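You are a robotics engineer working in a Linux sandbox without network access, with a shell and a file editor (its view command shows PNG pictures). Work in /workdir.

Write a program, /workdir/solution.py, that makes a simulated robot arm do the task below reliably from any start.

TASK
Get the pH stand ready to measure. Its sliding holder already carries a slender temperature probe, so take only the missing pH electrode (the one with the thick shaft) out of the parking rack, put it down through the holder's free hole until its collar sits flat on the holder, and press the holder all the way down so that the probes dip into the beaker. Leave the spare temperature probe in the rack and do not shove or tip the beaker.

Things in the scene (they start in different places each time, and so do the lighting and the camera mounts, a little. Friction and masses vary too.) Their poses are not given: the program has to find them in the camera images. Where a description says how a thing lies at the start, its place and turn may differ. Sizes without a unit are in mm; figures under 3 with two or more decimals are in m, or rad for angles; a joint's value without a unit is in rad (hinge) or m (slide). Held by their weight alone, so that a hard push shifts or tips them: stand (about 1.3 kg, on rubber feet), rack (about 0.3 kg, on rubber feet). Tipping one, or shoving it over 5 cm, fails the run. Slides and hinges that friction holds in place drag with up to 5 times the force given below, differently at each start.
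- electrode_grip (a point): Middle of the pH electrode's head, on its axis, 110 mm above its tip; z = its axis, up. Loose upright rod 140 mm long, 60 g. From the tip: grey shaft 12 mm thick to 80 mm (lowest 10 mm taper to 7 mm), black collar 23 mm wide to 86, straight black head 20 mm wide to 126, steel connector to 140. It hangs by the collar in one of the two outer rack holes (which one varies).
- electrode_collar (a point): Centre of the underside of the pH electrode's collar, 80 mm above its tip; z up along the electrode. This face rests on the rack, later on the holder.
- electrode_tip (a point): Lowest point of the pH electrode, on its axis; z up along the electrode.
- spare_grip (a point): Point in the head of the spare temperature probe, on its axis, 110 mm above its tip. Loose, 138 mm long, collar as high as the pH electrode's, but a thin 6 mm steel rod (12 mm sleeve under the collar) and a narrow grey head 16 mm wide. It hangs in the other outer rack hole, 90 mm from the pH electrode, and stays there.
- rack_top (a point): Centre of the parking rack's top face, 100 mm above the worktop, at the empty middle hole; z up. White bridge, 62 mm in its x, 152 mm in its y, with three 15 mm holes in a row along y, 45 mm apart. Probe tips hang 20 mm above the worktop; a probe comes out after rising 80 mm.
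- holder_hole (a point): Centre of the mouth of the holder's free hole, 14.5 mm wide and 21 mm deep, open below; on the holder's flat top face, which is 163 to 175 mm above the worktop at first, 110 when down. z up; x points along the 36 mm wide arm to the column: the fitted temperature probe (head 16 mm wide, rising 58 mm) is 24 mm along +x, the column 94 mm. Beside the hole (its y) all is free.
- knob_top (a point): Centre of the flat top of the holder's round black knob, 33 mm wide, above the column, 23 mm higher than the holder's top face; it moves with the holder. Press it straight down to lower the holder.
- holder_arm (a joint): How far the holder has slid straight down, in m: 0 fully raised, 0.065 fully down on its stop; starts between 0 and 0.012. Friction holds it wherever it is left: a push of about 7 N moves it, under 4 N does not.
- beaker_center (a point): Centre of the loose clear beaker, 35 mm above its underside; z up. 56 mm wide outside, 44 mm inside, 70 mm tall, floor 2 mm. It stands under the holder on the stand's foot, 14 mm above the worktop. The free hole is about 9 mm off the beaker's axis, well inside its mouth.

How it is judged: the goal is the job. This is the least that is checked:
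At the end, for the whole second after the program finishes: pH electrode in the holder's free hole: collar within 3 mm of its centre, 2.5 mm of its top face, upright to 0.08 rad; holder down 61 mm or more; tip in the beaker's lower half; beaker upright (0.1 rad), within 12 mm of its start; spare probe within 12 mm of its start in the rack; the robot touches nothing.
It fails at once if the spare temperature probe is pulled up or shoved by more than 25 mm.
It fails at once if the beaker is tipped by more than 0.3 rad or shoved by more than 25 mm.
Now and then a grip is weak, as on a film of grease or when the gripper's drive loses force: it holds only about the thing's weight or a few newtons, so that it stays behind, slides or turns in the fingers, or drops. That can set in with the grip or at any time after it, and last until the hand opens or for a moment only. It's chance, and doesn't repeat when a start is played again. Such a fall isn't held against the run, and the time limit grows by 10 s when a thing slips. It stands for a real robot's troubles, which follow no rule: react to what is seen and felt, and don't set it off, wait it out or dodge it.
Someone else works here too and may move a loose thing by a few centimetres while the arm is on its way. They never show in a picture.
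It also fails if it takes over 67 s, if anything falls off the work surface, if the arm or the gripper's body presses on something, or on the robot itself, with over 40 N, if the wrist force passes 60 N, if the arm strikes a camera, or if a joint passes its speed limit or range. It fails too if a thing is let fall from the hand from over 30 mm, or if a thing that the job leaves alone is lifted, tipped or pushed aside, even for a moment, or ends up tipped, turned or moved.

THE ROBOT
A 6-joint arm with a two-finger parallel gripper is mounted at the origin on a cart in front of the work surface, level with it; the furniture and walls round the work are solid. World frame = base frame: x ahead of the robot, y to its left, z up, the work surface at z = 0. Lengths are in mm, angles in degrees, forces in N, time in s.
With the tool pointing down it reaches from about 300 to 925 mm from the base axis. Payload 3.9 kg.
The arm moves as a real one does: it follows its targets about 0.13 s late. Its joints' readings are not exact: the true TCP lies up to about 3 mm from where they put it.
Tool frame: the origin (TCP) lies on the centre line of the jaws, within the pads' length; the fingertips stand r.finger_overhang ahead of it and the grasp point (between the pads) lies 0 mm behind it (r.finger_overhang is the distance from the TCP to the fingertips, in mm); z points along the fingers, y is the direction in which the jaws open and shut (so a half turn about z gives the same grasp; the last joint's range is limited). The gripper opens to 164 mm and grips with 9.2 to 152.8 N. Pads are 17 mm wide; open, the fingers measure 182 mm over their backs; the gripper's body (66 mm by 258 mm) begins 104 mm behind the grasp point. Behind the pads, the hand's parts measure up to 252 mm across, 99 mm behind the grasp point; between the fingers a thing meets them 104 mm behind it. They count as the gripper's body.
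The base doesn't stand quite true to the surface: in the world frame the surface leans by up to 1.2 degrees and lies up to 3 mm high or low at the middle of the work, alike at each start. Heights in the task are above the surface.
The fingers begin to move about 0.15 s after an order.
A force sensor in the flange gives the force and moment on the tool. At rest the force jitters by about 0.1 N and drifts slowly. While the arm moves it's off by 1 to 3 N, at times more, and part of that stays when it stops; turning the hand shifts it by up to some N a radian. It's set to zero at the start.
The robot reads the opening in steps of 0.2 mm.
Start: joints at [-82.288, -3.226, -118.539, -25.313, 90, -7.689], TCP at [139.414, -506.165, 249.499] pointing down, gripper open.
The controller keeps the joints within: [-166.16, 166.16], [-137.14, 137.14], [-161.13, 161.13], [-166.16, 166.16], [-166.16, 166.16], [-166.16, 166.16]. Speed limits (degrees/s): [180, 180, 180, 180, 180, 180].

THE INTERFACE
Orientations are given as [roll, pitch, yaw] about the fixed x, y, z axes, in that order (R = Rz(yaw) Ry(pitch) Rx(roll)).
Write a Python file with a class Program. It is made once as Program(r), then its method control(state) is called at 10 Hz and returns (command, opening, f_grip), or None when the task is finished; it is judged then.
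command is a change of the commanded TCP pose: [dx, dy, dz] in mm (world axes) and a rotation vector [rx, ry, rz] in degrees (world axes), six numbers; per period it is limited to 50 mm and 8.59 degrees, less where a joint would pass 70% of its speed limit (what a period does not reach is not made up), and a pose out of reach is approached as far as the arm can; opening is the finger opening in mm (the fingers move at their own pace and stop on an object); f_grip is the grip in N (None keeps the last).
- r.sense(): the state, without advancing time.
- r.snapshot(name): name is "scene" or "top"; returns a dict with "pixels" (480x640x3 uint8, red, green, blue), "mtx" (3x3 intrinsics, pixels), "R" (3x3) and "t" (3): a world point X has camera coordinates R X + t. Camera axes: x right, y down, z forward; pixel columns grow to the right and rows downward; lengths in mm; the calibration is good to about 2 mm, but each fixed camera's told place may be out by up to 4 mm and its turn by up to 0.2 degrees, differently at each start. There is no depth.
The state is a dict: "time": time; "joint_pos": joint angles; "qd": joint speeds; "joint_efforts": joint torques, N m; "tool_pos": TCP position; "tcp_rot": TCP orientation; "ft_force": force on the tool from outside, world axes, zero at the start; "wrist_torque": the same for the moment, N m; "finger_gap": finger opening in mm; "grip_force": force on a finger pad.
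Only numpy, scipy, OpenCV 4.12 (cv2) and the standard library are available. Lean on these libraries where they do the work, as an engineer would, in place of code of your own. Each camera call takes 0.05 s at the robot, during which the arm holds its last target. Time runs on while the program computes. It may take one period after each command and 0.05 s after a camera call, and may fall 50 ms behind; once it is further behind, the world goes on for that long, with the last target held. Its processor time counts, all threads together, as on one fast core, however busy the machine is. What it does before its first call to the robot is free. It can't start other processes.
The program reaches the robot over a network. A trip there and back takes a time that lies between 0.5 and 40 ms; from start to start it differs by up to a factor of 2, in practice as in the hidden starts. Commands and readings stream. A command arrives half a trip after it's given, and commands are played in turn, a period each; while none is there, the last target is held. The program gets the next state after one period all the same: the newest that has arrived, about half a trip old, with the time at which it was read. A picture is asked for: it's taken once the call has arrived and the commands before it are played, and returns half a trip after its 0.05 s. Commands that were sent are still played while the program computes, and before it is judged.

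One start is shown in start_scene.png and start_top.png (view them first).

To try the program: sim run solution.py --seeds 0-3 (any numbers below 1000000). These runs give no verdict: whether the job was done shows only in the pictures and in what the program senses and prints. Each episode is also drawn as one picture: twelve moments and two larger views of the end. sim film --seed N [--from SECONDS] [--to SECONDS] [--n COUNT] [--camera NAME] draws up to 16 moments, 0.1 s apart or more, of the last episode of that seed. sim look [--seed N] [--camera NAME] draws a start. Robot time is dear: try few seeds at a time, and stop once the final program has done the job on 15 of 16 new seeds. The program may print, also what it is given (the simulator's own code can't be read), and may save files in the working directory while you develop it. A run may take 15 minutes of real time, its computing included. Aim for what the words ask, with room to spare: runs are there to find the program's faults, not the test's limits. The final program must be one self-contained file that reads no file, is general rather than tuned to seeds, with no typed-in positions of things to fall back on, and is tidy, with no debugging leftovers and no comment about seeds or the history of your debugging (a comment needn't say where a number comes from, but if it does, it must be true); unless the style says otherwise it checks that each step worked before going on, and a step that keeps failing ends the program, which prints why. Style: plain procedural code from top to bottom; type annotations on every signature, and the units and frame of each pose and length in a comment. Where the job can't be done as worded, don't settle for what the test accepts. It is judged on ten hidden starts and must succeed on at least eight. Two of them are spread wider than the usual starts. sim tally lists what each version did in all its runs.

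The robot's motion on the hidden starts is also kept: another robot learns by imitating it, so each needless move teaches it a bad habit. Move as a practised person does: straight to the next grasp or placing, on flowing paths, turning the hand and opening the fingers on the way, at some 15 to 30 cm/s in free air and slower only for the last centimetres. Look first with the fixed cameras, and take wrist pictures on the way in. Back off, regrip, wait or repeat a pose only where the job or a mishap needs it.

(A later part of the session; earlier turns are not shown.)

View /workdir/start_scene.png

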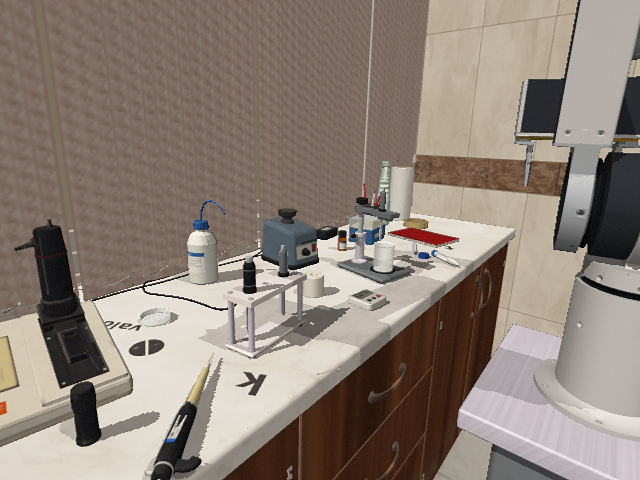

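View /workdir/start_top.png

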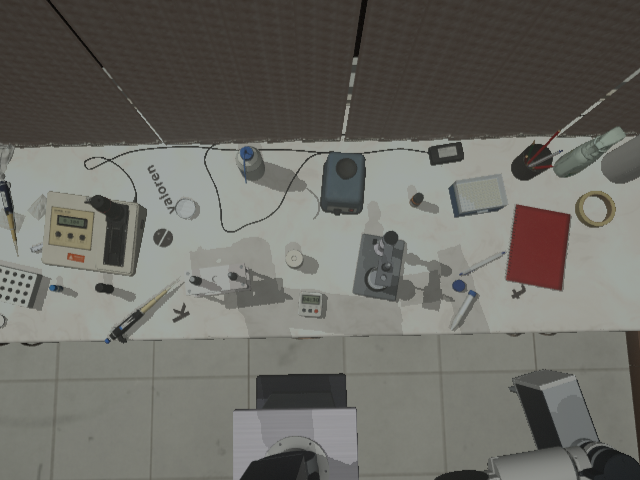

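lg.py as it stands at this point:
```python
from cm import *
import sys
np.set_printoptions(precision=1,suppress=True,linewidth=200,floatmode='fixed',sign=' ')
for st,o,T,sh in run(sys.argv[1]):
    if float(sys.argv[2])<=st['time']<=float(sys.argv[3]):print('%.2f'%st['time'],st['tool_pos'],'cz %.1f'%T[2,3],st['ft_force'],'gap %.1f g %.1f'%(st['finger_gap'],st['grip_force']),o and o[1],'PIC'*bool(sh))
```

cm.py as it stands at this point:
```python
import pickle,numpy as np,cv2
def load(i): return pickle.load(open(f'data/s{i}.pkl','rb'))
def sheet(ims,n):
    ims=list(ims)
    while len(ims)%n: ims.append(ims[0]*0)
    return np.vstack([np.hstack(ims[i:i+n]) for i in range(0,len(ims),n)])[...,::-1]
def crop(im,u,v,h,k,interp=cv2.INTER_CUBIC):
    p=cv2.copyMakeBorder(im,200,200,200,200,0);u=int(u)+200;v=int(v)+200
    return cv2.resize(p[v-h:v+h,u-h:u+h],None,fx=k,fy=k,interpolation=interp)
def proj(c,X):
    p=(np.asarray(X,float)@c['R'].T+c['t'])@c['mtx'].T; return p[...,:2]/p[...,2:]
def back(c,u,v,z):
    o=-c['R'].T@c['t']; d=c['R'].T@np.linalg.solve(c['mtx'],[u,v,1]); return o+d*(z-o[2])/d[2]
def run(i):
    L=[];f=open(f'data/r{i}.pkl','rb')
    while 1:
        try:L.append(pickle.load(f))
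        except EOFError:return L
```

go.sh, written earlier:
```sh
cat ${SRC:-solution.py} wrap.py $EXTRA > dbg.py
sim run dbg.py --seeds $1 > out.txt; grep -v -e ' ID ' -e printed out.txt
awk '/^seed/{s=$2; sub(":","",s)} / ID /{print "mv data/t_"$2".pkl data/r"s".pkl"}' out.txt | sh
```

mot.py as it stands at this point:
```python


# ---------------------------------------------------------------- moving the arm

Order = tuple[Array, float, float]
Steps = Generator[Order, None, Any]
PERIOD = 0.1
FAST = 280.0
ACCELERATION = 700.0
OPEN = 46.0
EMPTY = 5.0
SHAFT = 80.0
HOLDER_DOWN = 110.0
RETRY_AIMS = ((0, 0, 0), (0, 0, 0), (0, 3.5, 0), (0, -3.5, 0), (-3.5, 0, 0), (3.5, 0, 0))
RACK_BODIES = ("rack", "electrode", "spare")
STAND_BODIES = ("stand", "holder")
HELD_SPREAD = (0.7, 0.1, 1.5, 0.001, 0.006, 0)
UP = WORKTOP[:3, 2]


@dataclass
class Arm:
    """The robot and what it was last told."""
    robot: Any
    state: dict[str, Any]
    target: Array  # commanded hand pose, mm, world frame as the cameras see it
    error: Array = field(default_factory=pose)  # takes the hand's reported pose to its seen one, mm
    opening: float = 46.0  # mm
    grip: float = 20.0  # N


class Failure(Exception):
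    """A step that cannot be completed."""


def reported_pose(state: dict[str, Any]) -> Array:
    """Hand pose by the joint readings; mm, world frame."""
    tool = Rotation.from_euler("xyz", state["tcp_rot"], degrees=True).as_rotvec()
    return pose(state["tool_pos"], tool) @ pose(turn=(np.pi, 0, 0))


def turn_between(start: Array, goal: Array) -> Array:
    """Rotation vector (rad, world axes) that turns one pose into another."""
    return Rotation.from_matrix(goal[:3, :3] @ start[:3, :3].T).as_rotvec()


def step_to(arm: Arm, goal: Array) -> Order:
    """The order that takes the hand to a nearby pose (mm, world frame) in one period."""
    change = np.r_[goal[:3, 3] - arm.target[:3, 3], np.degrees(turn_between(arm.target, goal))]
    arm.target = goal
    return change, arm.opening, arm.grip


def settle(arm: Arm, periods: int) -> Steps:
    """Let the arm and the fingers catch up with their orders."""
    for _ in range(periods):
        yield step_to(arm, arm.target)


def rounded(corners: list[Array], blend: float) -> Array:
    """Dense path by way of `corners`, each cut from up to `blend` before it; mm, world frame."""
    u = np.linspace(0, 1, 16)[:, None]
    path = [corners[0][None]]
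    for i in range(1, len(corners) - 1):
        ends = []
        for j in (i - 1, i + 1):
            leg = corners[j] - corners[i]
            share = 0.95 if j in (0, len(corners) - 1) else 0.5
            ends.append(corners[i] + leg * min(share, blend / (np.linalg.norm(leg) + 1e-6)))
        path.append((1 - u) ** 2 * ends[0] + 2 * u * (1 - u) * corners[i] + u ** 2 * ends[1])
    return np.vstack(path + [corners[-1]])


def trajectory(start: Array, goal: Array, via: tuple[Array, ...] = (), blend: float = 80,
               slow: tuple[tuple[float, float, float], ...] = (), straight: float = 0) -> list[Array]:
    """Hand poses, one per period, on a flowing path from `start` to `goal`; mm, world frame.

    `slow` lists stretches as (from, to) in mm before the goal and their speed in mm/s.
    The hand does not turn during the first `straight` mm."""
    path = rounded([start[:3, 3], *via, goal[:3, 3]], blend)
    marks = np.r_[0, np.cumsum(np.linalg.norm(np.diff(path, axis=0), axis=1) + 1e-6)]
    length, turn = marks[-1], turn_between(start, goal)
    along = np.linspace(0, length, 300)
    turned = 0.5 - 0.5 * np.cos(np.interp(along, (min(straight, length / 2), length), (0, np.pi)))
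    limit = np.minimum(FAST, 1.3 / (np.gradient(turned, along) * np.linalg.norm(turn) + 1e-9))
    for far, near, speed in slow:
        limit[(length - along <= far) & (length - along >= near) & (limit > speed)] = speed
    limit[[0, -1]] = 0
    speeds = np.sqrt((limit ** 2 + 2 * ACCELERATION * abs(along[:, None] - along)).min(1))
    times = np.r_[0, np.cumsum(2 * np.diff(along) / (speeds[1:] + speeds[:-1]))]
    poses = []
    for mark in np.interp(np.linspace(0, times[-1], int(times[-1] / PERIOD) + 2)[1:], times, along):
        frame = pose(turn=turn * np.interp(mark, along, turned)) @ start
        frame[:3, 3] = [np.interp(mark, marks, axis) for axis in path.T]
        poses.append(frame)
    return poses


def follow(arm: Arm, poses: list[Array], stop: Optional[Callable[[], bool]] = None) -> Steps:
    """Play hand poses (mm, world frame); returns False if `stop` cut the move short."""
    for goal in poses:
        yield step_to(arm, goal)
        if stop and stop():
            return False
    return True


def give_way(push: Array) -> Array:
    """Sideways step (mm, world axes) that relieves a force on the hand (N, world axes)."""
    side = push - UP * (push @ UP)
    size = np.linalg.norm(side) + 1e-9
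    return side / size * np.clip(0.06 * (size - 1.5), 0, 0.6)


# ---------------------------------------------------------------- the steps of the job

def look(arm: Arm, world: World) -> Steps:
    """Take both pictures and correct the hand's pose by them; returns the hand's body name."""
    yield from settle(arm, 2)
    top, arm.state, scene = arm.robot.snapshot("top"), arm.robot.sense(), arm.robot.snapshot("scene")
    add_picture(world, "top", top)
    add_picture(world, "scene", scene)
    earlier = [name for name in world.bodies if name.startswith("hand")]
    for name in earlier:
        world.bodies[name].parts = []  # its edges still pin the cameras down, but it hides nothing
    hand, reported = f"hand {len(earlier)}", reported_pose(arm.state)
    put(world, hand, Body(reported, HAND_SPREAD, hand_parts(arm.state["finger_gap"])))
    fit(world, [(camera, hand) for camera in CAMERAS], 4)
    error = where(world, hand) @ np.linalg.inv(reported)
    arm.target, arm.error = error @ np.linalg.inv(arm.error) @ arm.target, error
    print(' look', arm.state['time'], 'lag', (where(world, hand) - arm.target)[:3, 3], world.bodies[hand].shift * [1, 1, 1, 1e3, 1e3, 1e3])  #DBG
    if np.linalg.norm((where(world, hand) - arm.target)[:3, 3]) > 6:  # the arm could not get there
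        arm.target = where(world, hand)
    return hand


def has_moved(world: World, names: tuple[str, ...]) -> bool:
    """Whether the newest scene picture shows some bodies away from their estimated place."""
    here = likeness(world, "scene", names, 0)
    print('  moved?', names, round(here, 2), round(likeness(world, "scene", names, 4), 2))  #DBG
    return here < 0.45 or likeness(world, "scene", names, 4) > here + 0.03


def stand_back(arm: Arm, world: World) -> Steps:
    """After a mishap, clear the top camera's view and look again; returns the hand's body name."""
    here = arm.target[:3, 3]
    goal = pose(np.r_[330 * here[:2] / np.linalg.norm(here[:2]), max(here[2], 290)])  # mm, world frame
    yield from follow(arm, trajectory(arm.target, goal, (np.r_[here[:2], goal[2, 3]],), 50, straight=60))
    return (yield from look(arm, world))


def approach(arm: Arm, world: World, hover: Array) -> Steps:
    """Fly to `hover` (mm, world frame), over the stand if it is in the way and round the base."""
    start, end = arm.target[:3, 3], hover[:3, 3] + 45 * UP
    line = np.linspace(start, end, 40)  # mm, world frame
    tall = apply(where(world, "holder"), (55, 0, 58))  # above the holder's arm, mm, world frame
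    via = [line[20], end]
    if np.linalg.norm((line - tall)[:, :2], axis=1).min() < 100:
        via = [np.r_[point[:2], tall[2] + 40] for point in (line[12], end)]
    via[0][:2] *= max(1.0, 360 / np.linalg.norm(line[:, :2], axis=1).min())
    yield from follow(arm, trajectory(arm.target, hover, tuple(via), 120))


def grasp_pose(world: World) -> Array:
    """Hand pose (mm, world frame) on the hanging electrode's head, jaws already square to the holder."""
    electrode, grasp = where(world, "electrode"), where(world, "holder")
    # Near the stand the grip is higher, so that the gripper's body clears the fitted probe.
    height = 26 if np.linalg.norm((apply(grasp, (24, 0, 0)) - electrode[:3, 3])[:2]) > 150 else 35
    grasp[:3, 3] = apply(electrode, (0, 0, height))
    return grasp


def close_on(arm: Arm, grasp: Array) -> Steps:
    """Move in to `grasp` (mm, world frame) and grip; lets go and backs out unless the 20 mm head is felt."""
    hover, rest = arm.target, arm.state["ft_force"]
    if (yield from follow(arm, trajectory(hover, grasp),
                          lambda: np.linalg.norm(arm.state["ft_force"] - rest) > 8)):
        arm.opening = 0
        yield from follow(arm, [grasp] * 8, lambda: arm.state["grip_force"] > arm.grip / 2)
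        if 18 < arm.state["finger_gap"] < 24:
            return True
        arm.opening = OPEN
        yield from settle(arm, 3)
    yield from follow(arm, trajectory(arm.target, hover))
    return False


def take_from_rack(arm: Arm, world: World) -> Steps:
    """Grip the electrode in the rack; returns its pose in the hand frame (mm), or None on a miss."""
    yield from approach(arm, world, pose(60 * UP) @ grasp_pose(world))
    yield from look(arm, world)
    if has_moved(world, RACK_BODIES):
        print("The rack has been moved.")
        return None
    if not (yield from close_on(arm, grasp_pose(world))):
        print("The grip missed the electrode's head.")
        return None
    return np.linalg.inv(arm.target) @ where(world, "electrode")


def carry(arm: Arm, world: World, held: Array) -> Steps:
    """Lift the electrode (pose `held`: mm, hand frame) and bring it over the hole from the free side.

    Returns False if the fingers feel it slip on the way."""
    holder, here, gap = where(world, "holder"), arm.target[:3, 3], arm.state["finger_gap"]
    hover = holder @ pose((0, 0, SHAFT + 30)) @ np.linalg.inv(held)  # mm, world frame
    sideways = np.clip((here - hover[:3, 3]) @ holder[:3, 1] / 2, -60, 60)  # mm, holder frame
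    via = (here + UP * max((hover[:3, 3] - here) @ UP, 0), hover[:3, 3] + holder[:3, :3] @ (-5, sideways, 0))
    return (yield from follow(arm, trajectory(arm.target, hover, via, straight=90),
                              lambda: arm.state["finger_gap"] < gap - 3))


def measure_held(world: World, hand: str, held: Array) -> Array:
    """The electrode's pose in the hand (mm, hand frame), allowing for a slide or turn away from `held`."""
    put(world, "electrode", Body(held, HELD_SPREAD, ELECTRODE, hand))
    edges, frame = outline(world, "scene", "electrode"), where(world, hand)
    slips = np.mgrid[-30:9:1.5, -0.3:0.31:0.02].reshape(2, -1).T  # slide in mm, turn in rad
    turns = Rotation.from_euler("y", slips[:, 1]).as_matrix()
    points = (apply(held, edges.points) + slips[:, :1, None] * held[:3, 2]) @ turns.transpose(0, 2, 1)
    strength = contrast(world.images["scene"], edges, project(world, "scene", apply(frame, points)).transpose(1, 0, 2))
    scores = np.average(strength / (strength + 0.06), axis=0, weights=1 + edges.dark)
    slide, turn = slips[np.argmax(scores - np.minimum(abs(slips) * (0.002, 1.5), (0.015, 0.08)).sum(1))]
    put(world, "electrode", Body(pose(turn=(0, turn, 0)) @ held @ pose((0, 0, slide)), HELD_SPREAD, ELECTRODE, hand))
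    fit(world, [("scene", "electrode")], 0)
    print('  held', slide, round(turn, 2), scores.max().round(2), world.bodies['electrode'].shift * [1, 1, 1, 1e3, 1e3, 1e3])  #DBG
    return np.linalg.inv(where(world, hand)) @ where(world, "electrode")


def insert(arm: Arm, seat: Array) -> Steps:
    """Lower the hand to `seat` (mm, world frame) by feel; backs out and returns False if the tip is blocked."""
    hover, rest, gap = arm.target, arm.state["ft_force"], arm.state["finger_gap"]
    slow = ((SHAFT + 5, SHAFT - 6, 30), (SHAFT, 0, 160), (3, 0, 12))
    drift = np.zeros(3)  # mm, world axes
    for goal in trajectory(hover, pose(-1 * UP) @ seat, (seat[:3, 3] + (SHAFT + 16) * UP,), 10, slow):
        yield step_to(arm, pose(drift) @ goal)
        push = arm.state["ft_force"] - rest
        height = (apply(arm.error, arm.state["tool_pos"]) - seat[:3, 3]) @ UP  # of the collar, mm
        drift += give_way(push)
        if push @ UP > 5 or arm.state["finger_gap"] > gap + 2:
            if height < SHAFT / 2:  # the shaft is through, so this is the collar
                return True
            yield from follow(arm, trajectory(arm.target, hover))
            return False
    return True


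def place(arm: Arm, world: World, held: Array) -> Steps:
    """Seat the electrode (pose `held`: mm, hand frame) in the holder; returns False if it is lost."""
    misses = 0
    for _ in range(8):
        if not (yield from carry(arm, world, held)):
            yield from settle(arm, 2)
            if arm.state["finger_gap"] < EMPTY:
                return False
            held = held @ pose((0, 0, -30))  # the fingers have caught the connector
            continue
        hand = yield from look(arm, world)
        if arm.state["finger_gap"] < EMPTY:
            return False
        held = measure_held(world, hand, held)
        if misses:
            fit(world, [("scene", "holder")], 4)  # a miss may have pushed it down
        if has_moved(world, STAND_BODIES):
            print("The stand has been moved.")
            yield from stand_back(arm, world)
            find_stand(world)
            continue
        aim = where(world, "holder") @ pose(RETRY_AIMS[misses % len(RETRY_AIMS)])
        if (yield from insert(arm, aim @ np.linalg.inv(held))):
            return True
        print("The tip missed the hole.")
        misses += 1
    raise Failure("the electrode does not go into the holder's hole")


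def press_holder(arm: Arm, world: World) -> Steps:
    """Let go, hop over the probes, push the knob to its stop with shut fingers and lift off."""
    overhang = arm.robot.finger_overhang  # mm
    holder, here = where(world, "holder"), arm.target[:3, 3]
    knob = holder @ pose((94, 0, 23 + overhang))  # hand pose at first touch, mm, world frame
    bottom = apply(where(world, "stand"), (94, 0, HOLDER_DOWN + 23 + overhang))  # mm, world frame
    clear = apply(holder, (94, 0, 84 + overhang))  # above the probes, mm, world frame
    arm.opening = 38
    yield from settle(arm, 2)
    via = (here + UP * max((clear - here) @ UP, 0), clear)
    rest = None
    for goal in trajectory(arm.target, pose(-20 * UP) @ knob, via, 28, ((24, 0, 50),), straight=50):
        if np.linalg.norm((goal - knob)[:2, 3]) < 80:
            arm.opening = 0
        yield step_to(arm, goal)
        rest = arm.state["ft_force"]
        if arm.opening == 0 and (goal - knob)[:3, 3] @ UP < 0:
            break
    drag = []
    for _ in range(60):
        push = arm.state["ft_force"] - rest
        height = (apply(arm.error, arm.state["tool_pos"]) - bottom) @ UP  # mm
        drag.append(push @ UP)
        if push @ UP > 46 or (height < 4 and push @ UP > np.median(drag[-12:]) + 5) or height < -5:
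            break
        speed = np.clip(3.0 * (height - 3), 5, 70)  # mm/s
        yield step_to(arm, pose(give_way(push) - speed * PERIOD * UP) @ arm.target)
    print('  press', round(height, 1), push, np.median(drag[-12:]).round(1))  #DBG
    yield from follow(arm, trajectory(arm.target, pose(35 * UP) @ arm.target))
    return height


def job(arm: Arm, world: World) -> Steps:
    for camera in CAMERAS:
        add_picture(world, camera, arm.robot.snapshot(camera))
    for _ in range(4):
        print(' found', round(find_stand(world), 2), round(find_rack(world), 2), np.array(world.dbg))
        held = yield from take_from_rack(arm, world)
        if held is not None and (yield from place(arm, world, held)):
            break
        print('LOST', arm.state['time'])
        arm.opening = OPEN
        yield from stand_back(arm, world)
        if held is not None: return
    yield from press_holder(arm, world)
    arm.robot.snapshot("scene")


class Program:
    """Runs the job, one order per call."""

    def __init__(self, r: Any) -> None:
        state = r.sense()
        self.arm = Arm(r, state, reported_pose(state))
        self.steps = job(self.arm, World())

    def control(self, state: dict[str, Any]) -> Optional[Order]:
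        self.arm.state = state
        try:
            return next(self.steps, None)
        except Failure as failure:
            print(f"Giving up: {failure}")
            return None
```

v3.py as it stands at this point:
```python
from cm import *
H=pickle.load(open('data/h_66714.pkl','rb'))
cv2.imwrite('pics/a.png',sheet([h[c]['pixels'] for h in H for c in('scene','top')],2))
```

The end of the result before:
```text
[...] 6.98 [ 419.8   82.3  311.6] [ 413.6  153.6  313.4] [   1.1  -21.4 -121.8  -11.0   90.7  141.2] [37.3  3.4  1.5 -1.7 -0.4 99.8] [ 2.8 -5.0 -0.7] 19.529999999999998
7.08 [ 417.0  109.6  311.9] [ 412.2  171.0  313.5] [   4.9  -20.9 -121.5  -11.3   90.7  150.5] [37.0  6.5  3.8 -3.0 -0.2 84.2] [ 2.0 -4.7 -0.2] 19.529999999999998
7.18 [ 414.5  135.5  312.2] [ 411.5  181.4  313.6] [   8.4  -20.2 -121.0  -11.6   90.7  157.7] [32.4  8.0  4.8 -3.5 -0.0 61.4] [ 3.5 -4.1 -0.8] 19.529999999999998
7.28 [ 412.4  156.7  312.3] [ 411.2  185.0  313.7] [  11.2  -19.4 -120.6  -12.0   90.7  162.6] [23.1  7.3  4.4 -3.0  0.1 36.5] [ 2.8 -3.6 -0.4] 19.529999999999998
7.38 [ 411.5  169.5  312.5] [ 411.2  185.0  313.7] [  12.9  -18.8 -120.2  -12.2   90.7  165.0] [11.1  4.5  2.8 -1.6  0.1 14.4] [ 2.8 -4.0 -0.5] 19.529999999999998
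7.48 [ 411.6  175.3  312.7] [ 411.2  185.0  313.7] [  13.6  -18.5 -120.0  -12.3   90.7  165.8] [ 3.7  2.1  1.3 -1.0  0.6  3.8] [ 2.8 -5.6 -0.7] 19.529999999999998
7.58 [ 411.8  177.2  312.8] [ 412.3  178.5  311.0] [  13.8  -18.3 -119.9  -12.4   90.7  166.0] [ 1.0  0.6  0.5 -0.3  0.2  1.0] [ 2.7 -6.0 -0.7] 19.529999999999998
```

```bash
cd /workdir; export OMP_NUM_THREADS=1; python3 - <<'E'
s=open('mot.py').read()
for a,b in [('''    return np.linalg.inv(arm.target) @ where(world, "electrode")
''','''    return pose(apply(np.linalg.inv(arm.target), where(world, "electrode")[:3, 3]))
'''),
('speed = np.clip(3.0 * (height - 3), 5, 70)  # mm/s','''to_go = (arm.target[:3, 3] - bottom) @ UP + drag[-1] / ARM_STIFFNESS  # mm
        speed = np.clip(5 * (to_go - 2.5), 6, 80)  # mm/s'''),('EMPTY = 5.0','EMPTY = 5.0\nARM_STIFFNESS = 9.0'),
('''        aim = where(world, "holder")''','''        if np.linalg.norm((where(world, "electrode") - where(world, "holder"))[:2, 3]) > 15:
            continue
        aim = where(world, "holder")''')]:
    assert a in s; s=s.replace(a,b)
open('mot.py','w').write(s)
E
SRC="vis.py mot.py" sh go.sh 9,11-21 | grep -v drawn;  python3 lg.py 11 7 99
```

```text
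seed 9: ran (15.18 s, 0.52 s of it while the program computed)
  peaks (forces smoothed over 0.04 s; joint_speed as a share of its limit): {'wrist_N': 23.42, 'joint_speed': 0.3}
     found 0.68 0.62 [0.47 1.49]
     look 3.9667 lag [-0.11 -0.42  1.09] [-0.03 -0.15  1.33 -1.6   1.63  5.05]
      moved? ('rack', 'electrode', 'spare') 0.61 0.61
     look 8.3 lag [2.54 0.15 1.39] [-0.64  1.77  0.33 -0.32  0.69  3.24]
      held -1.5 0.0 0.55 [-0.07 -0.    0.82 -0.   -0.53 -0.  ]
      moved? ('stand', 'holder') 0.68 0.68
      press 2.1 [-5.85  3.13 18.41] 9.5
seed 11: ran (14.11 s, 0.56 s of it while the program computed)
  peaks (forces smoothed over 0.04 s; joint_speed as a share of its limit): {'wrist_N': 22.68, 'joint_speed': 0.26}
     found 0.68 0.64 [0.3  1.25]
     look 2.7167 lag [ 0.01 -0.59  1.24] [-1.34 -0.08  0.81 -1.44  1.58  1.74]
      moved? ('rack', 'electrode', 'spare') 0.69 0.69
     look 7.175 lag [-0.91 -0.62 -0.07] [-0.22 -1.19  0.44 -1.72  0.21  0.63]
      held -1.5 0.0 0.55 [-0.05 -0.    0.88 -0.06  0.99  0.  ]
      moved? ('stand', 'holder') 0.62 0.62
      press 0.4 [-6.45  0.19 18.5 ] 10.5
seed 12: ran (15.17 s, 0.54 s of it while the program computed)
  peaks (forces smoothed over 0.04 s; joint_speed as a share of its limit): {'wrist_N': 21.44, 'joint_speed': 0.26}
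     found 0.69 0.62 [0.88 1.38]
     look 4.1583 lag [ 0.03 -0.47  1.22] [-1.02 -0.36  0.96 -1.58  0.76  0.73]
      moved? ('rack', 'electrode', 'spare') 0.71 0.71
     look 8.0917 lag [0.55 0.31 1.2 ] [-1.34  1.05  0.09 -0.55  1.07  2.03]
      held 0.0 0.0 0.59 [-0.32 -0.01 -0.18 -0.01  0.55 -0.  ]
      moved? ('stand', 'holder') 0.6 0.6
      press 0.1 [-6.45  3.71 18.2 ] 9.5
seed 13: ran (15.29 s, 0.56 s of it while the program computed)
  peaks (forces smoothed over 0.04 s; joint_speed as a share of its limit): {'wrist_N': 22.9, 'joint_speed': 0.28}
     found 0.62 0.72 [0.21 1.23]
     look 4.1 lag [-0.09 -0.45  1.14] [-1.01 -0.07  1.32 -2.28  0.48  1.21]
      moved? ('rack', 'electrode', 'spare') 0.7 0.7
     look 8.2667 lag [0.69 0.44 1.43] [-1.37  1.24  0.54 -0.56  1.2   2.27]
      held -1.5 0.0 0.57 [-0.32 -0.01  0.22  0.02 -1.01 -0.  ]
      moved? ('stand', 'holder') 0.62 0.62
      press 1.0 [-7.77  3.4  20.23] 10.3
seed 14: ran (15.77 s, 0.57 s of it while the program computed)
  peaks (forces smoothed over 0.04 s; joint_speed as a share of its limit): {'wrist_N': 27.08, 'joint_speed': 0.24}
     found 0.65 0.72 [1.07 0.44]
     look 4.6 lag [-0.04 -0.36  1.38] [-0.69  1.28  1.19 -1.66  0.68  4.46]
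      moved? ('rack', 'electrode', 'spare') 0.65 0.65
     look 8.7583 lag [ 1.67 -0.49  1.24] [ 0.09  1.84  0.54 -0.83  1.49  4.04]
      held -1.5 0.0 0.7 [-0.3  -0.   -0.03  0.   -2.42 -0.  ]
      moved? ('stand', 'holder') 0.61 0.61
      press 0.9 [-10.31   1.76  23.35] 9.9
seed 15: ran (14.14 s, 0.56 s of it while the program computed)
  peaks (forces smoothed over 0.04 s; joint_speed as a share of its limit): {'wrist_N': 23.41, 'joint_speed': 0.24}
     found 0.68 0.58 [0.11 1.26]
     look 2.7833 lag [ 0.02 -0.64  1.19] [-0.28 -0.1   1.01 -0.38  2.3   1.  ]
      moved? ('rack', 'electrode', 'spare') 0.67 0.67
     look 7.2417 lag [-0.52 -0.95  0.83] [ 0.68 -1.21  0.73 -0.56  1.26 -0.64]
      held 0.0 0.0 0.48 [-0.31 -0.01  0.28 -0.07  1.03  0.  ]
      moved? ('stand', 'holder') 0.6 0.6
      press 0.6 [-6.65 -0.29 18.86] 10.2
seed 16: ran (15.4 s, 0.59 s of it while the program computed)
  peaks (forces smoothed over 0.04 s; joint_speed as a share of its limit): {'wrist_N': 23.72, 'joint_speed': 0.27}
     found 0.67 0.62 [0.99 1.4 ]
     look 4.1083 lag [-0.08 -0.41  1.16] [-0.7  -0.37  0.91 -1.89  0.93  2.17]
      moved? ('rack', 'electrode', 'spare') 0.7 0.7
     look 8.375 lag [1.19 0.19 1.38] [-0.64  1.03 -0.27 -0.84  0.54  1.82]
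      held 0.0 0.0 0.49 [-0.6  -0.01 -0.21  0.01 -0.65 -0.  ]
      moved? ('stand', 'holder') 0.64 0.64
      press 1.0 [-6.73  3.54 20.85] 10.2
seed 17: ran (13.62 s, 0.57 s of it while the program computed)
  peaks (forces smoothed over 0.04 s; joint_speed as a share of its limit): {'wrist_N': 22.17, 'joint_speed': 0.25}
     found 0.63 0.65 [0.07 1.21]
     look 3.1167 lag [ 0.02 -0.61  1.18] [-0.22  1.21  1.04 -0.83  2.05  2.69]
      moved? ('rack', 'electrode', 'spare') 0.68 0.68
     look 6.6833 lag [-0.61 -0.95  0.34] [ 0.34 -0.01  1.08 -2.06  2.23  2.62]
      held -1.5 0.0 0.55 [ 0.13  0.    0.99 -0.04  2.5   0.  ]
      moved? ('stand', 'holder') 0.63 0.63
      press 1.8 [-6.81  0.44 17.32] 9.3
seed 18: ran (14.57 s, 0.53 s of it while the program computed)
  peaks (forces smoothed over 0.04 s; joint_speed as a share of its limit): {'wrist_N': 22.82, 'joint_speed': 0.32}
     found 0.67 0.73 [1.02 0.57]
     look 3.775 lag [-0.08 -0.39  1.1 ] [-0.71  0.04 -0.   -1.36 -0.06  1.64]
      moved? ('rack', 'electrode', 'spare') 0.63 0.63
     look 7.4417 lag [0.47 0.35 0.78] [-0.56  0.51 -0.29 -0.73  1.8   2.37]
      held -1.5 0.0 0.56 [-0.36 -0.01 -0.12 -0.   -0.62 -0.  ]
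      moved? ('stand', 'holder') 0.54 0.54
      press 0.4 [-8.16  3.44 19.76] 10.1
seed 19: ran (15.27 s, 0.53 s of it while the program computed)
  peaks (forces smoothed over 0.04 s; joint_speed as a share of its limit): {'wrist_N': 21.83, 'joint_speed': 0.33}
     found 0.68 0.7 [0.08 1.29]
     look 3.8917 lag [-0.07 -0.42  1.1 ] [-0.4   0.68  0.78 -2.53  1.9   6.54]
      moved? ('rack', 'electrode', 'spare') 0.67 0.67
     look 8.25 lag [3.36 0.73 1.84] [-0.44  2.27  0.05 -0.55  0.6   3.4 ]
      held -1.5 0.0 0.59 [-0.3  -0.    0.68  0.   -0.88 -0.  ]
      moved? ('stand', 'holder') 0.66 0.66
      press 1.6 [-5.    3.11 17.21] 10.0
seed 20: ran (14.78 s, 0.59 s of it while the program computed)
  peaks (forces smoothed over 0.04 s; joint_speed as a share of its limit): {'wrist_N': 24.39, 'joint_speed': 0.31}
     found 0.57 0.58 [0.73 1.16]
     look 3.8 lag [-0.07 -0.35  1.12] [-1.3  -1.07  0.95 -1.73  0.93  4.55]
      moved? ('rack', 'electrode', 'spare') 0.69 0.69
     look 7.6667 lag [1.82 0.2  1.09] [-1.11  0.38  0.56 -0.61  0.22  4.72]
      held 0.0 0.0 0.53 [-0.49 -0.   -0.55  0.04 -3.88 -0.  ]
      moved? ('stand', 'holder') 0.67 0.67
      press 0.3 [-7.48  3.76 19.37] 9.2
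seed 21: ran (13.55 s, 0.7 s of it while the program computed)
  peaks (forces smoothed over 0.04 s; joint_speed as a share of its limit): {'wrist_N': 24.2, 'joint_speed': 0.27}
     found 0.62 0.66 [ 0.06 -1.18]
     look 3.2417 lag [ 0.01 -0.49  1.14] [ 0.65  0.24  1.41 -0.48  2.01  1.89]
      moved? ('rack', 'electrode', 'spare') 0.71 0.71
     look 6.7167 lag [-0.5  -0.76  0.4 ] [ 0.58 -0.36  1.9  -1.4   1.3   1.78]
      held 0.0 0.0 0.45 [-0.23 -0.01 -0.07  0.06 -1.16 -0.  ]
      moved? ('stand', 'holder') 0.6 0.6
      press 1.6 [-8.21  0.8  21.09] 11.0
12 run
7.08 [ 531.6  193.1  307.5] cz 304.7 [ 1.9  0.8 -0.1] gap 19.5 g 20.0 0 PIC
7.49 [ 532.2  193.9  307.7] cz 294.5 [ 1.3 -0.2 -0.3] gap 19.5 g 20.0 0 
7.59 [ 532.9  194.4  307.2] cz 284.9 [ 2.0 -0.1  1.4] gap 19.5 g 20.0 0 
7.69 [ 532.1  195.3  300.6] cz 281.2 [ 1.7  0.8  0.9] gap 19.5 g 20.0 0 
7.79 [ 531.1  196.0  290.8] cz 278.3 [ 2.6  0.3 -0.8] gap 19.5 g 20.0 0 
7.89 [ 530.6  196.3  283.8] cz 275.3 [ 1.3  0.6 -1.0] gap 19.5 g 20.0 0 
7.99 [ 530.7  196.4  279.9] cz 272.3 [ 1.8  0.2 -0.1] gap 19.5 g 20.0 0 
8.09 [ 530.8  196.4  276.9] cz 266.0 [ 2.1  0.4  0.2] gap 19.5 g 20.0 0 
8.19 [ 530.8  196.5  273.8] cz 252.7 [ 1.8  0.3  0.3] gap 19.5 g 20.0 0 
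8.29 [ 531.1  196.5  269.2] cz 236.8 [ 2.5 -0.1  1.3] gap 19.5 g 20.0 0 
8.39 [ 531.4  196.7  259.9] cz 220.9 [ 1.7  0.1  1.4] gap 19.5 g 20.0 0 
8.49 [ 531.6  196.8  246.1] cz 207.7 [ 3.1  0.3  0.2] gap 19.5 g 20.0 0 
8.59 [ 531.7  196.9  230.6] cz 201.5 [ 2.3  0.6 -0.3] gap 19.5 g 20.0 0 
8.69 [ 531.9  197.0  216.2] cz 200.1 [ 3.8  1.3 -0.6] gap 19.5 g 20.0 0 
8.79 [ 531.9  197.1  206.3] cz 198.9 [ 4.6  1.1 -0.2] gap 19.5 g 20.0 0 
8.89 [ 532.1  197.2  201.7] cz 198.1 [ 4.5  0.9  0.5] gap 19.5 g 20.0 0 
8.99 [ 532.2  197.3  199.8] cz 198.1 [ 4.2  0.3  0.8] gap 19.5 g 20.0 38 
9.09 [ 532.2  197.4  198.6] cz 198.1 [ 4.0  0.6  1.2] gap 19.5 g 20.0 38 
9.19 [ 532.5  197.4  198.4] cz 201.4 [ 2.4 -0.9  5.8] gap 19.7 g 6.7 38 
9.29 [ 531.9  197.5  197.6] cz 211.4 [ 1.8  0.4 -0.2] gap 29.7 g 0.0 38 
9.39 [ 530.8  197.3  197.6] cz 228.0 [ 1.6  0.8 -1.6] gap 36.9 g 0.0 38 
9.49 [ 530.8  197.3  203.9] cz 251.1 [ 2.1  0.6 -2.3] gap 38.0 g 0.0 38 
9.59 [ 531.1  197.3  216.8] cz 267.0 [ 1.4  0.4 -1.2] gap 38.0 g 0.0 0 
9.69 [ 532.0  197.2  235.4] cz 267.6 [-1.4  1.3 -0.4] gap 38.0 g 0.0 0 
9.79 [ 542.1  193.7  254.7] cz 266.6 [-1.1  0.7  2.4] gap 37.8 g 0.0 0 
9.89 [ 562.1  186.1  265.4] cz 248.9 [-0.5  0.1  2.2] gap 27.8 g 0.0 0 
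9.99 [ 585.6  176.5  266.8] cz 229.3 [ 2.7  0.5  2.4] gap 13.5 g 0.0 0 
10.09 [ 605.5  168.3  258.1] cz 216.2 [ 5.5 -0.7  3.5] gap 2.2 g 0.0 0 
10.19 [ 615.6  164.4  241.9] cz 209.5 [ 4.0 -0.6  0.4] gap 0.4 g 0.0 0 
10.29 [ 618.1  163.5  225.9] cz 204.7 [ 2.8 -0.2 -0.7] gap 0.4 g 0.0 0 
10.39 [ 618.6  163.5  215.2] cz 196.7 [ 2.1  0.4 -0.8] gap 0.4 g 0.0 0 
10.49 [ 619.1  163.4  208.6] cz 188.7 [ 2.0  0.8  0.8] gap 0.4 g 0.0 0 
10.59 [ 620.0  163.5  202.9] cz 180.7 [-4.4 -1.3 11.3] gap 0.4 g 5.1 0 
10.69 [ 620.0  163.6  195.2] cz 172.7 [-4.4  0.2 11.0] gap 0.4 g 5.1 0 
10.79 [ 619.9  163.7  187.2] cz 164.7 [-4.9  0.3 10.3] gap 0.4 g 5.1 0 
10.89 [ 619.8  163.8  179.2] cz 157.9 [-5.1  0.6 10.4] gap 0.4 g 5.1 0 
10.99 [ 619.8  163.9  171.3] cz 154.5 [-3.1  1.5 10.5] gap 0.4 g 5.1 0 
11.09 [ 619.7  163.9  164.1] cz 152.9 [-1.9  1.4  9.7] gap 0.4 g 4.9 0 
11.19 [ 619.8  164.0  159.0] cz 152.1 [-0.1  2.5  9.4] gap 0.4 g 4.7 0 
11.29 [ 619.8  163.9  156.1] cz 151.5 [ 0.9  2.1  9.5] gap 0.4 g 4.6 0 
11.39 [ 619.8  164.0  154.7] cz 150.9 [ 0.7  2.3  9.4] gap 0.4 g 4.6 0 
11.49 [ 619.8  164.0  153.9] cz 150.3 [ 0.8  2.1  9.6] gap 0.4 g 4.5 0 
11.59 [ 619.8  164.0  153.2] cz 149.7 [ 0.4  2.1  9.1] gap 0.4 g 4.5 0 
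11.69 [ 619.8  164.0  152.6] cz 149.1 [ 1.1  2.2  9.6] gap 0.4 g 4.5 0 
11.79 [ 619.8  164.0  152.0] cz 148.5 [ 1.0  1.6  9.8] gap 0.4 g 4.5 0 
11.89 [ 619.8  164.0  151.4] cz 147.9 [ 0.9  1.4  9.7] gap 0.4 g 4.5 0 
11.99 [ 619.9  164.1  150.9] cz 147.3 [  1.2   1.8  10.0] gap 0.4 g 4.5 0 
12.09 [ 619.8  164.1  150.2] cz 146.7 [ 1.1  1.7  9.9] gap 0.4 g 4.5 0 
12.19 [ 620.0  164.1  150.0] cz 149.5 [-4.3  0.5 17.7] gap 0.4 g 8.5 0 
12.29 [ 620.2  164.2  149.9] cz 157.9 [-7.7 -0.4 21.7] gap 0.4 g 10.5 0 
12.39 [ 619.8  164.1  150.1] cz 170.5 [  2.9   0.1  10.5] gap 0.4 g 5.3 0 
12.49 [ 617.2  163.6  151.8] cz 178.9 [ 1.2  0.2 -2.0] gap 0.4 g 0.0 0 
12.59 [ 617.3  163.5  161.4] cz 181.7 [ 2.1  0.4  0.3] gap 0.4 g 0.0 0 
12.69 [ 617.9  163.5  172.3] cz 181.7 [ 1.8 -0.3  0.4] gap 0.4 g 0.0 None PIC
```

```bash
cd /workdir; export OMP_NUM_THREADS=1; cat > sm.py <<'E'
from cm import *
import sys
np.set_printoptions(precision=1,suppress=True,linewidth=200,floatmode='fixed',sign=' ')
for i in sys.argv[1:]:
    L=run(i);F=np.array([l[0]['ft_force'] for l in L]);g=np.array([l[0]['finger_gap'] for l in L]);gf=np.array([l[0]['grip_force'] for l in L]);z=np.array([l[0]['tool_pos'][2] for l in L])
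    try:
        pics=[k for k,l in enumerate(L) if l[3]];c=np.argmax(gf>5);rel=[k for k,l in enumerate(L) if l[1] and l[1][1]==38][0];p=[k for k in pics if k<rel][-1]
    except IndexError: print(i,'no release');continue
    base=F[p+1:p+6].mean(0)
    print(i,'grasp',F[c:c+2].mean(0)[:2]-F[c-3:c-1].mean(0)[:2],'taper',F[p+8:p+11].mean(0)-base,'end',F[rel-2:rel].mean(0)-base,'seat %.1f'%(F[rel-1:rel+3,2].max()-base[2]),'mingrip %.1f'%gf[c+1:rel].min(),'gap',g[c+1:rel].min().round(1),g[c+1:rel].max().round(1))
E
python3 sm.py 3 4 5 7 8 9 10 $(seq 11 21)
cat vis.py mot.py > full.py
cat > t5.py <<'E'
from cm import *
from full import *
np.set_printoptions(precision=2,suppress=True,linewidth=200)
def replay(i):
    S=[s for l in run(i) for s in l[3]]
    w=World()
    for n,d,st in S[:2]:add_picture(w,n,d)
    find_stand(w);find_rack(w)
    for k in(1,2):
        for n,d,st in S[2*k:2*k+2]:add_picture(w,n,d)
        st=S[2*k][2];n=f'hand {k}';put(w,n,Body(reported_pose(st),HAND_SPREAD,hand_parts(st['finger_gap'])));fit(w,[(c,n) for c in CAMERAS],4);w.bodies[n].parts=[]
    return w,S
if __name__=='__main__':
  H=np.zeros((8,8));G=np.zeros(8);ims=[]
  for i in [3,4,5,7,8,9,10,*range(11,22)]:
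    w,S=replay(i)
    u,v=project(w,'scene',apply(where(w,'stand'),(30,0,100)));ims.append(crop(S[-1][1]['pixels'],u,v,65,2.4))
    def res():return np.concatenate([((project(w,e.camera,apply(where(w,e.body),e.points))-e.pixels)*e.normals).sum(1) for e in w.edges])
    r=res();J=[];P=[];x=[]
    for b in w.bodies.values():
        for k in range(6):
            if b.spread[k]>0:
                h=b.spread[k]*1e-3;b.shift[k]+=h;J.append((res()-r)/h);b.shift[k]-=h;P.append(b.spread[k]**-2.);x.append(b.shift[k])
    K=[]
    for e in w.edges:
        m=w.lenses[e.camera];d=e.pixels-m[:2,2];a=(d*e.normals).sum(1);B=np.c_[a/100,a*(d**2).sum(1)/m[0,0]**2/100,e.normals]
        K.append(np.c_[B,0*B] if e.camera=='top' else np.c_[0*B,B])
    J=np.c_[np.vstack(K),np.array(J).T];W=1/(1+(r/.5)**2);A=J.T*W@J+np.diag([0]*8+P);g=J.T*W@r+np.r_[[0]*8,np.array(P)*x]
    X=np.linalg.solve(A[8:,8:],np.c_[A[8:,:8],g[8:]]);h=A[:8,:8]-A[:8,8:]@X[:,:8];gg=g[:8]-A[:8,8:]@X[:,8];H+=h;G+=gg
    k=[0,1,4,5];print(i,-np.linalg.solve(h[np.ix_(k,k)],gg[k]))
  print(-np.linalg.solve(H,G),np.sqrt(np.diag(np.linalg.inv(H))),-np.linalg.solve(H[np.ix_(k,k)],G[k]))
  cv2.imwrite('pics/a.png',sheet(ims,6))
E
python3 t5.py
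```

View /workdir/pics/a.png

```text
3 grasp [-0.2  0.2] taper [ 0.1 -0.1  1.0] end [-0.0 -0.2 -0.7] seat 0.4 mingrip 20.0 gap 19.5 19.5
4 grasp [-0.2 -0.2] taper [-0.2 -0.1  1.0] end [ 2.6  0.2  0.3] seat 1.8 mingrip 20.0 gap 19.5 19.5
5 grasp [-0.1 -0.6] taper [-0.2 -0.3  1.3] end [ 0.1 -0.1 -1.2] seat 0.0 mingrip 20.0 gap 19.5 19.5
7 grasp [ 0.5 -0.7] taper [ 0.1  0.2  1.1] end [-0.3  0.1 -0.8] seat 1.3 mingrip 20.0 gap 19.5 19.5
8 grasp [-0.2  0.3] taper [-0.2  0.1  1.0] end [-0.3  0.2 -0.4] seat 4.4 mingrip 20.0 gap 19.5 19.5
9 grasp [-0.2 -0.5] taper [-0.8 -0.2  1.4] end [-2.8  0.3 -0.1] seat 1.6 mingrip 20.0 gap 19.5 19.5
10 grasp [-0.3 -0.2] taper [-0.4  0.0  0.6] end [ 0.7 -0.6 -0.9] seat 1.2 mingrip 20.0 gap 19.5 19.5
11 grasp [-0.2  0.3] taper [ 0.2 -0.2  1.0] end [ 2.8  0.7  0.1] seat 5.8 mingrip 20.0 gap 19.5 19.5
12 grasp [-0.1  0.2] taper [ 0.5 -0.2  1.3] end [ 0.2 -0.2 -1.0] seat 0.1 mingrip 20.0 gap 19.5 19.5
13 grasp [-0.5 -0.1] taper [-0.4 -0.5  0.7] end [-0.0 -0.4 -0.8] seat -0.0 mingrip 20.0 gap 19.5 19.5
14 grasp [-0.5  0.2] taper [-0.7  0.0  0.9] end [-1.5  0.5 -0.6] seat 1.3 mingrip 20.0 gap 19.5 19.5
15 grasp [-0.2  0.1] taper [ 0.2  0.4  0.9] end [-0.0  0.7 -1.1] seat 0.4 mingrip 20.0 gap 19.5 19.5
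16 grasp [ 0.3 -0.4] taper [-0.5 -0.2  1.2] end [-0.3 -0.3 -1.3] seat -0.1 mingrip 20.0 gap 19.5 19.5
17 grasp [-0.2  0.4] taper [-0.0 -0.1  0.8] end [ 0.4  0.2 -0.9] seat 5.7 mingrip 20.0 gap 19.5 19.5
18 grasp [ 0.1 -0.1] taper [-0.2 -0.1  0.8] end [ 0.6 -1.2 -0.9] seat 0.4 mingrip 20.0 gap 19.5 19.5
19 grasp [-0.1  0.8] taper [-0.7 -0.1  1.0] end [-4.2 -0.4  0.5] seat 1.2 mingrip 20.0 gap 19.5 19.5
20 grasp [-0.2  0.0] taper [-0.3 -0.4  0.8] end [ 0.1 -0.1 -0.7] seat 0.3 mingrip 20.0 gap 19.5 19.5
21 grasp [-0.4  0.1] taper [ 0.1  0.6  1.2] end [-0.1 -0.0 -1.1] seat 3.7 mingrip 20.0 gap 19.5 19.5
3 [0.35 3.13 0.53 0.86]
4 [0.2  0.28 0.2  0.07]
5 [ 0.19  0.77 -0.21  0.62]
7 [0.42 0.37 0.45 0.24]
8 [0.11 3.43 0.14 2.08]
9 [0.26 1.42 0.4  1.14]
10 [0.07 3.08 0.39 1.11]
11 [0.08 2.25 0.14 0.78]
12 [ 0.46  0.71 -0.08  0.63]
13 [0.18 3.14 0.24 0.8 ]
14 [0.46 0.71 0.46 0.62]
15 [ 0.17  2.1  -0.18  0.59]
16 [0.29 2.31 0.08 0.21]
17 [0.36 0.1  0.1  0.16]
18 [ 0.19  1.73 -0.13  0.86]
19 [-0.13  2.46  0.24  0.2 ]
20 [0.19 4.57 0.17 0.65]
21 [ 0.09  8.4  -0.01  0.54]
[ 0.22  1.89 -0.42  1.04  0.21  0.52 -0.25  0.13] [0.06 0.39 0.27 0.28 0.08 0.15 0.2  0.21] [0.25 1.76 0.16 0.57]
```

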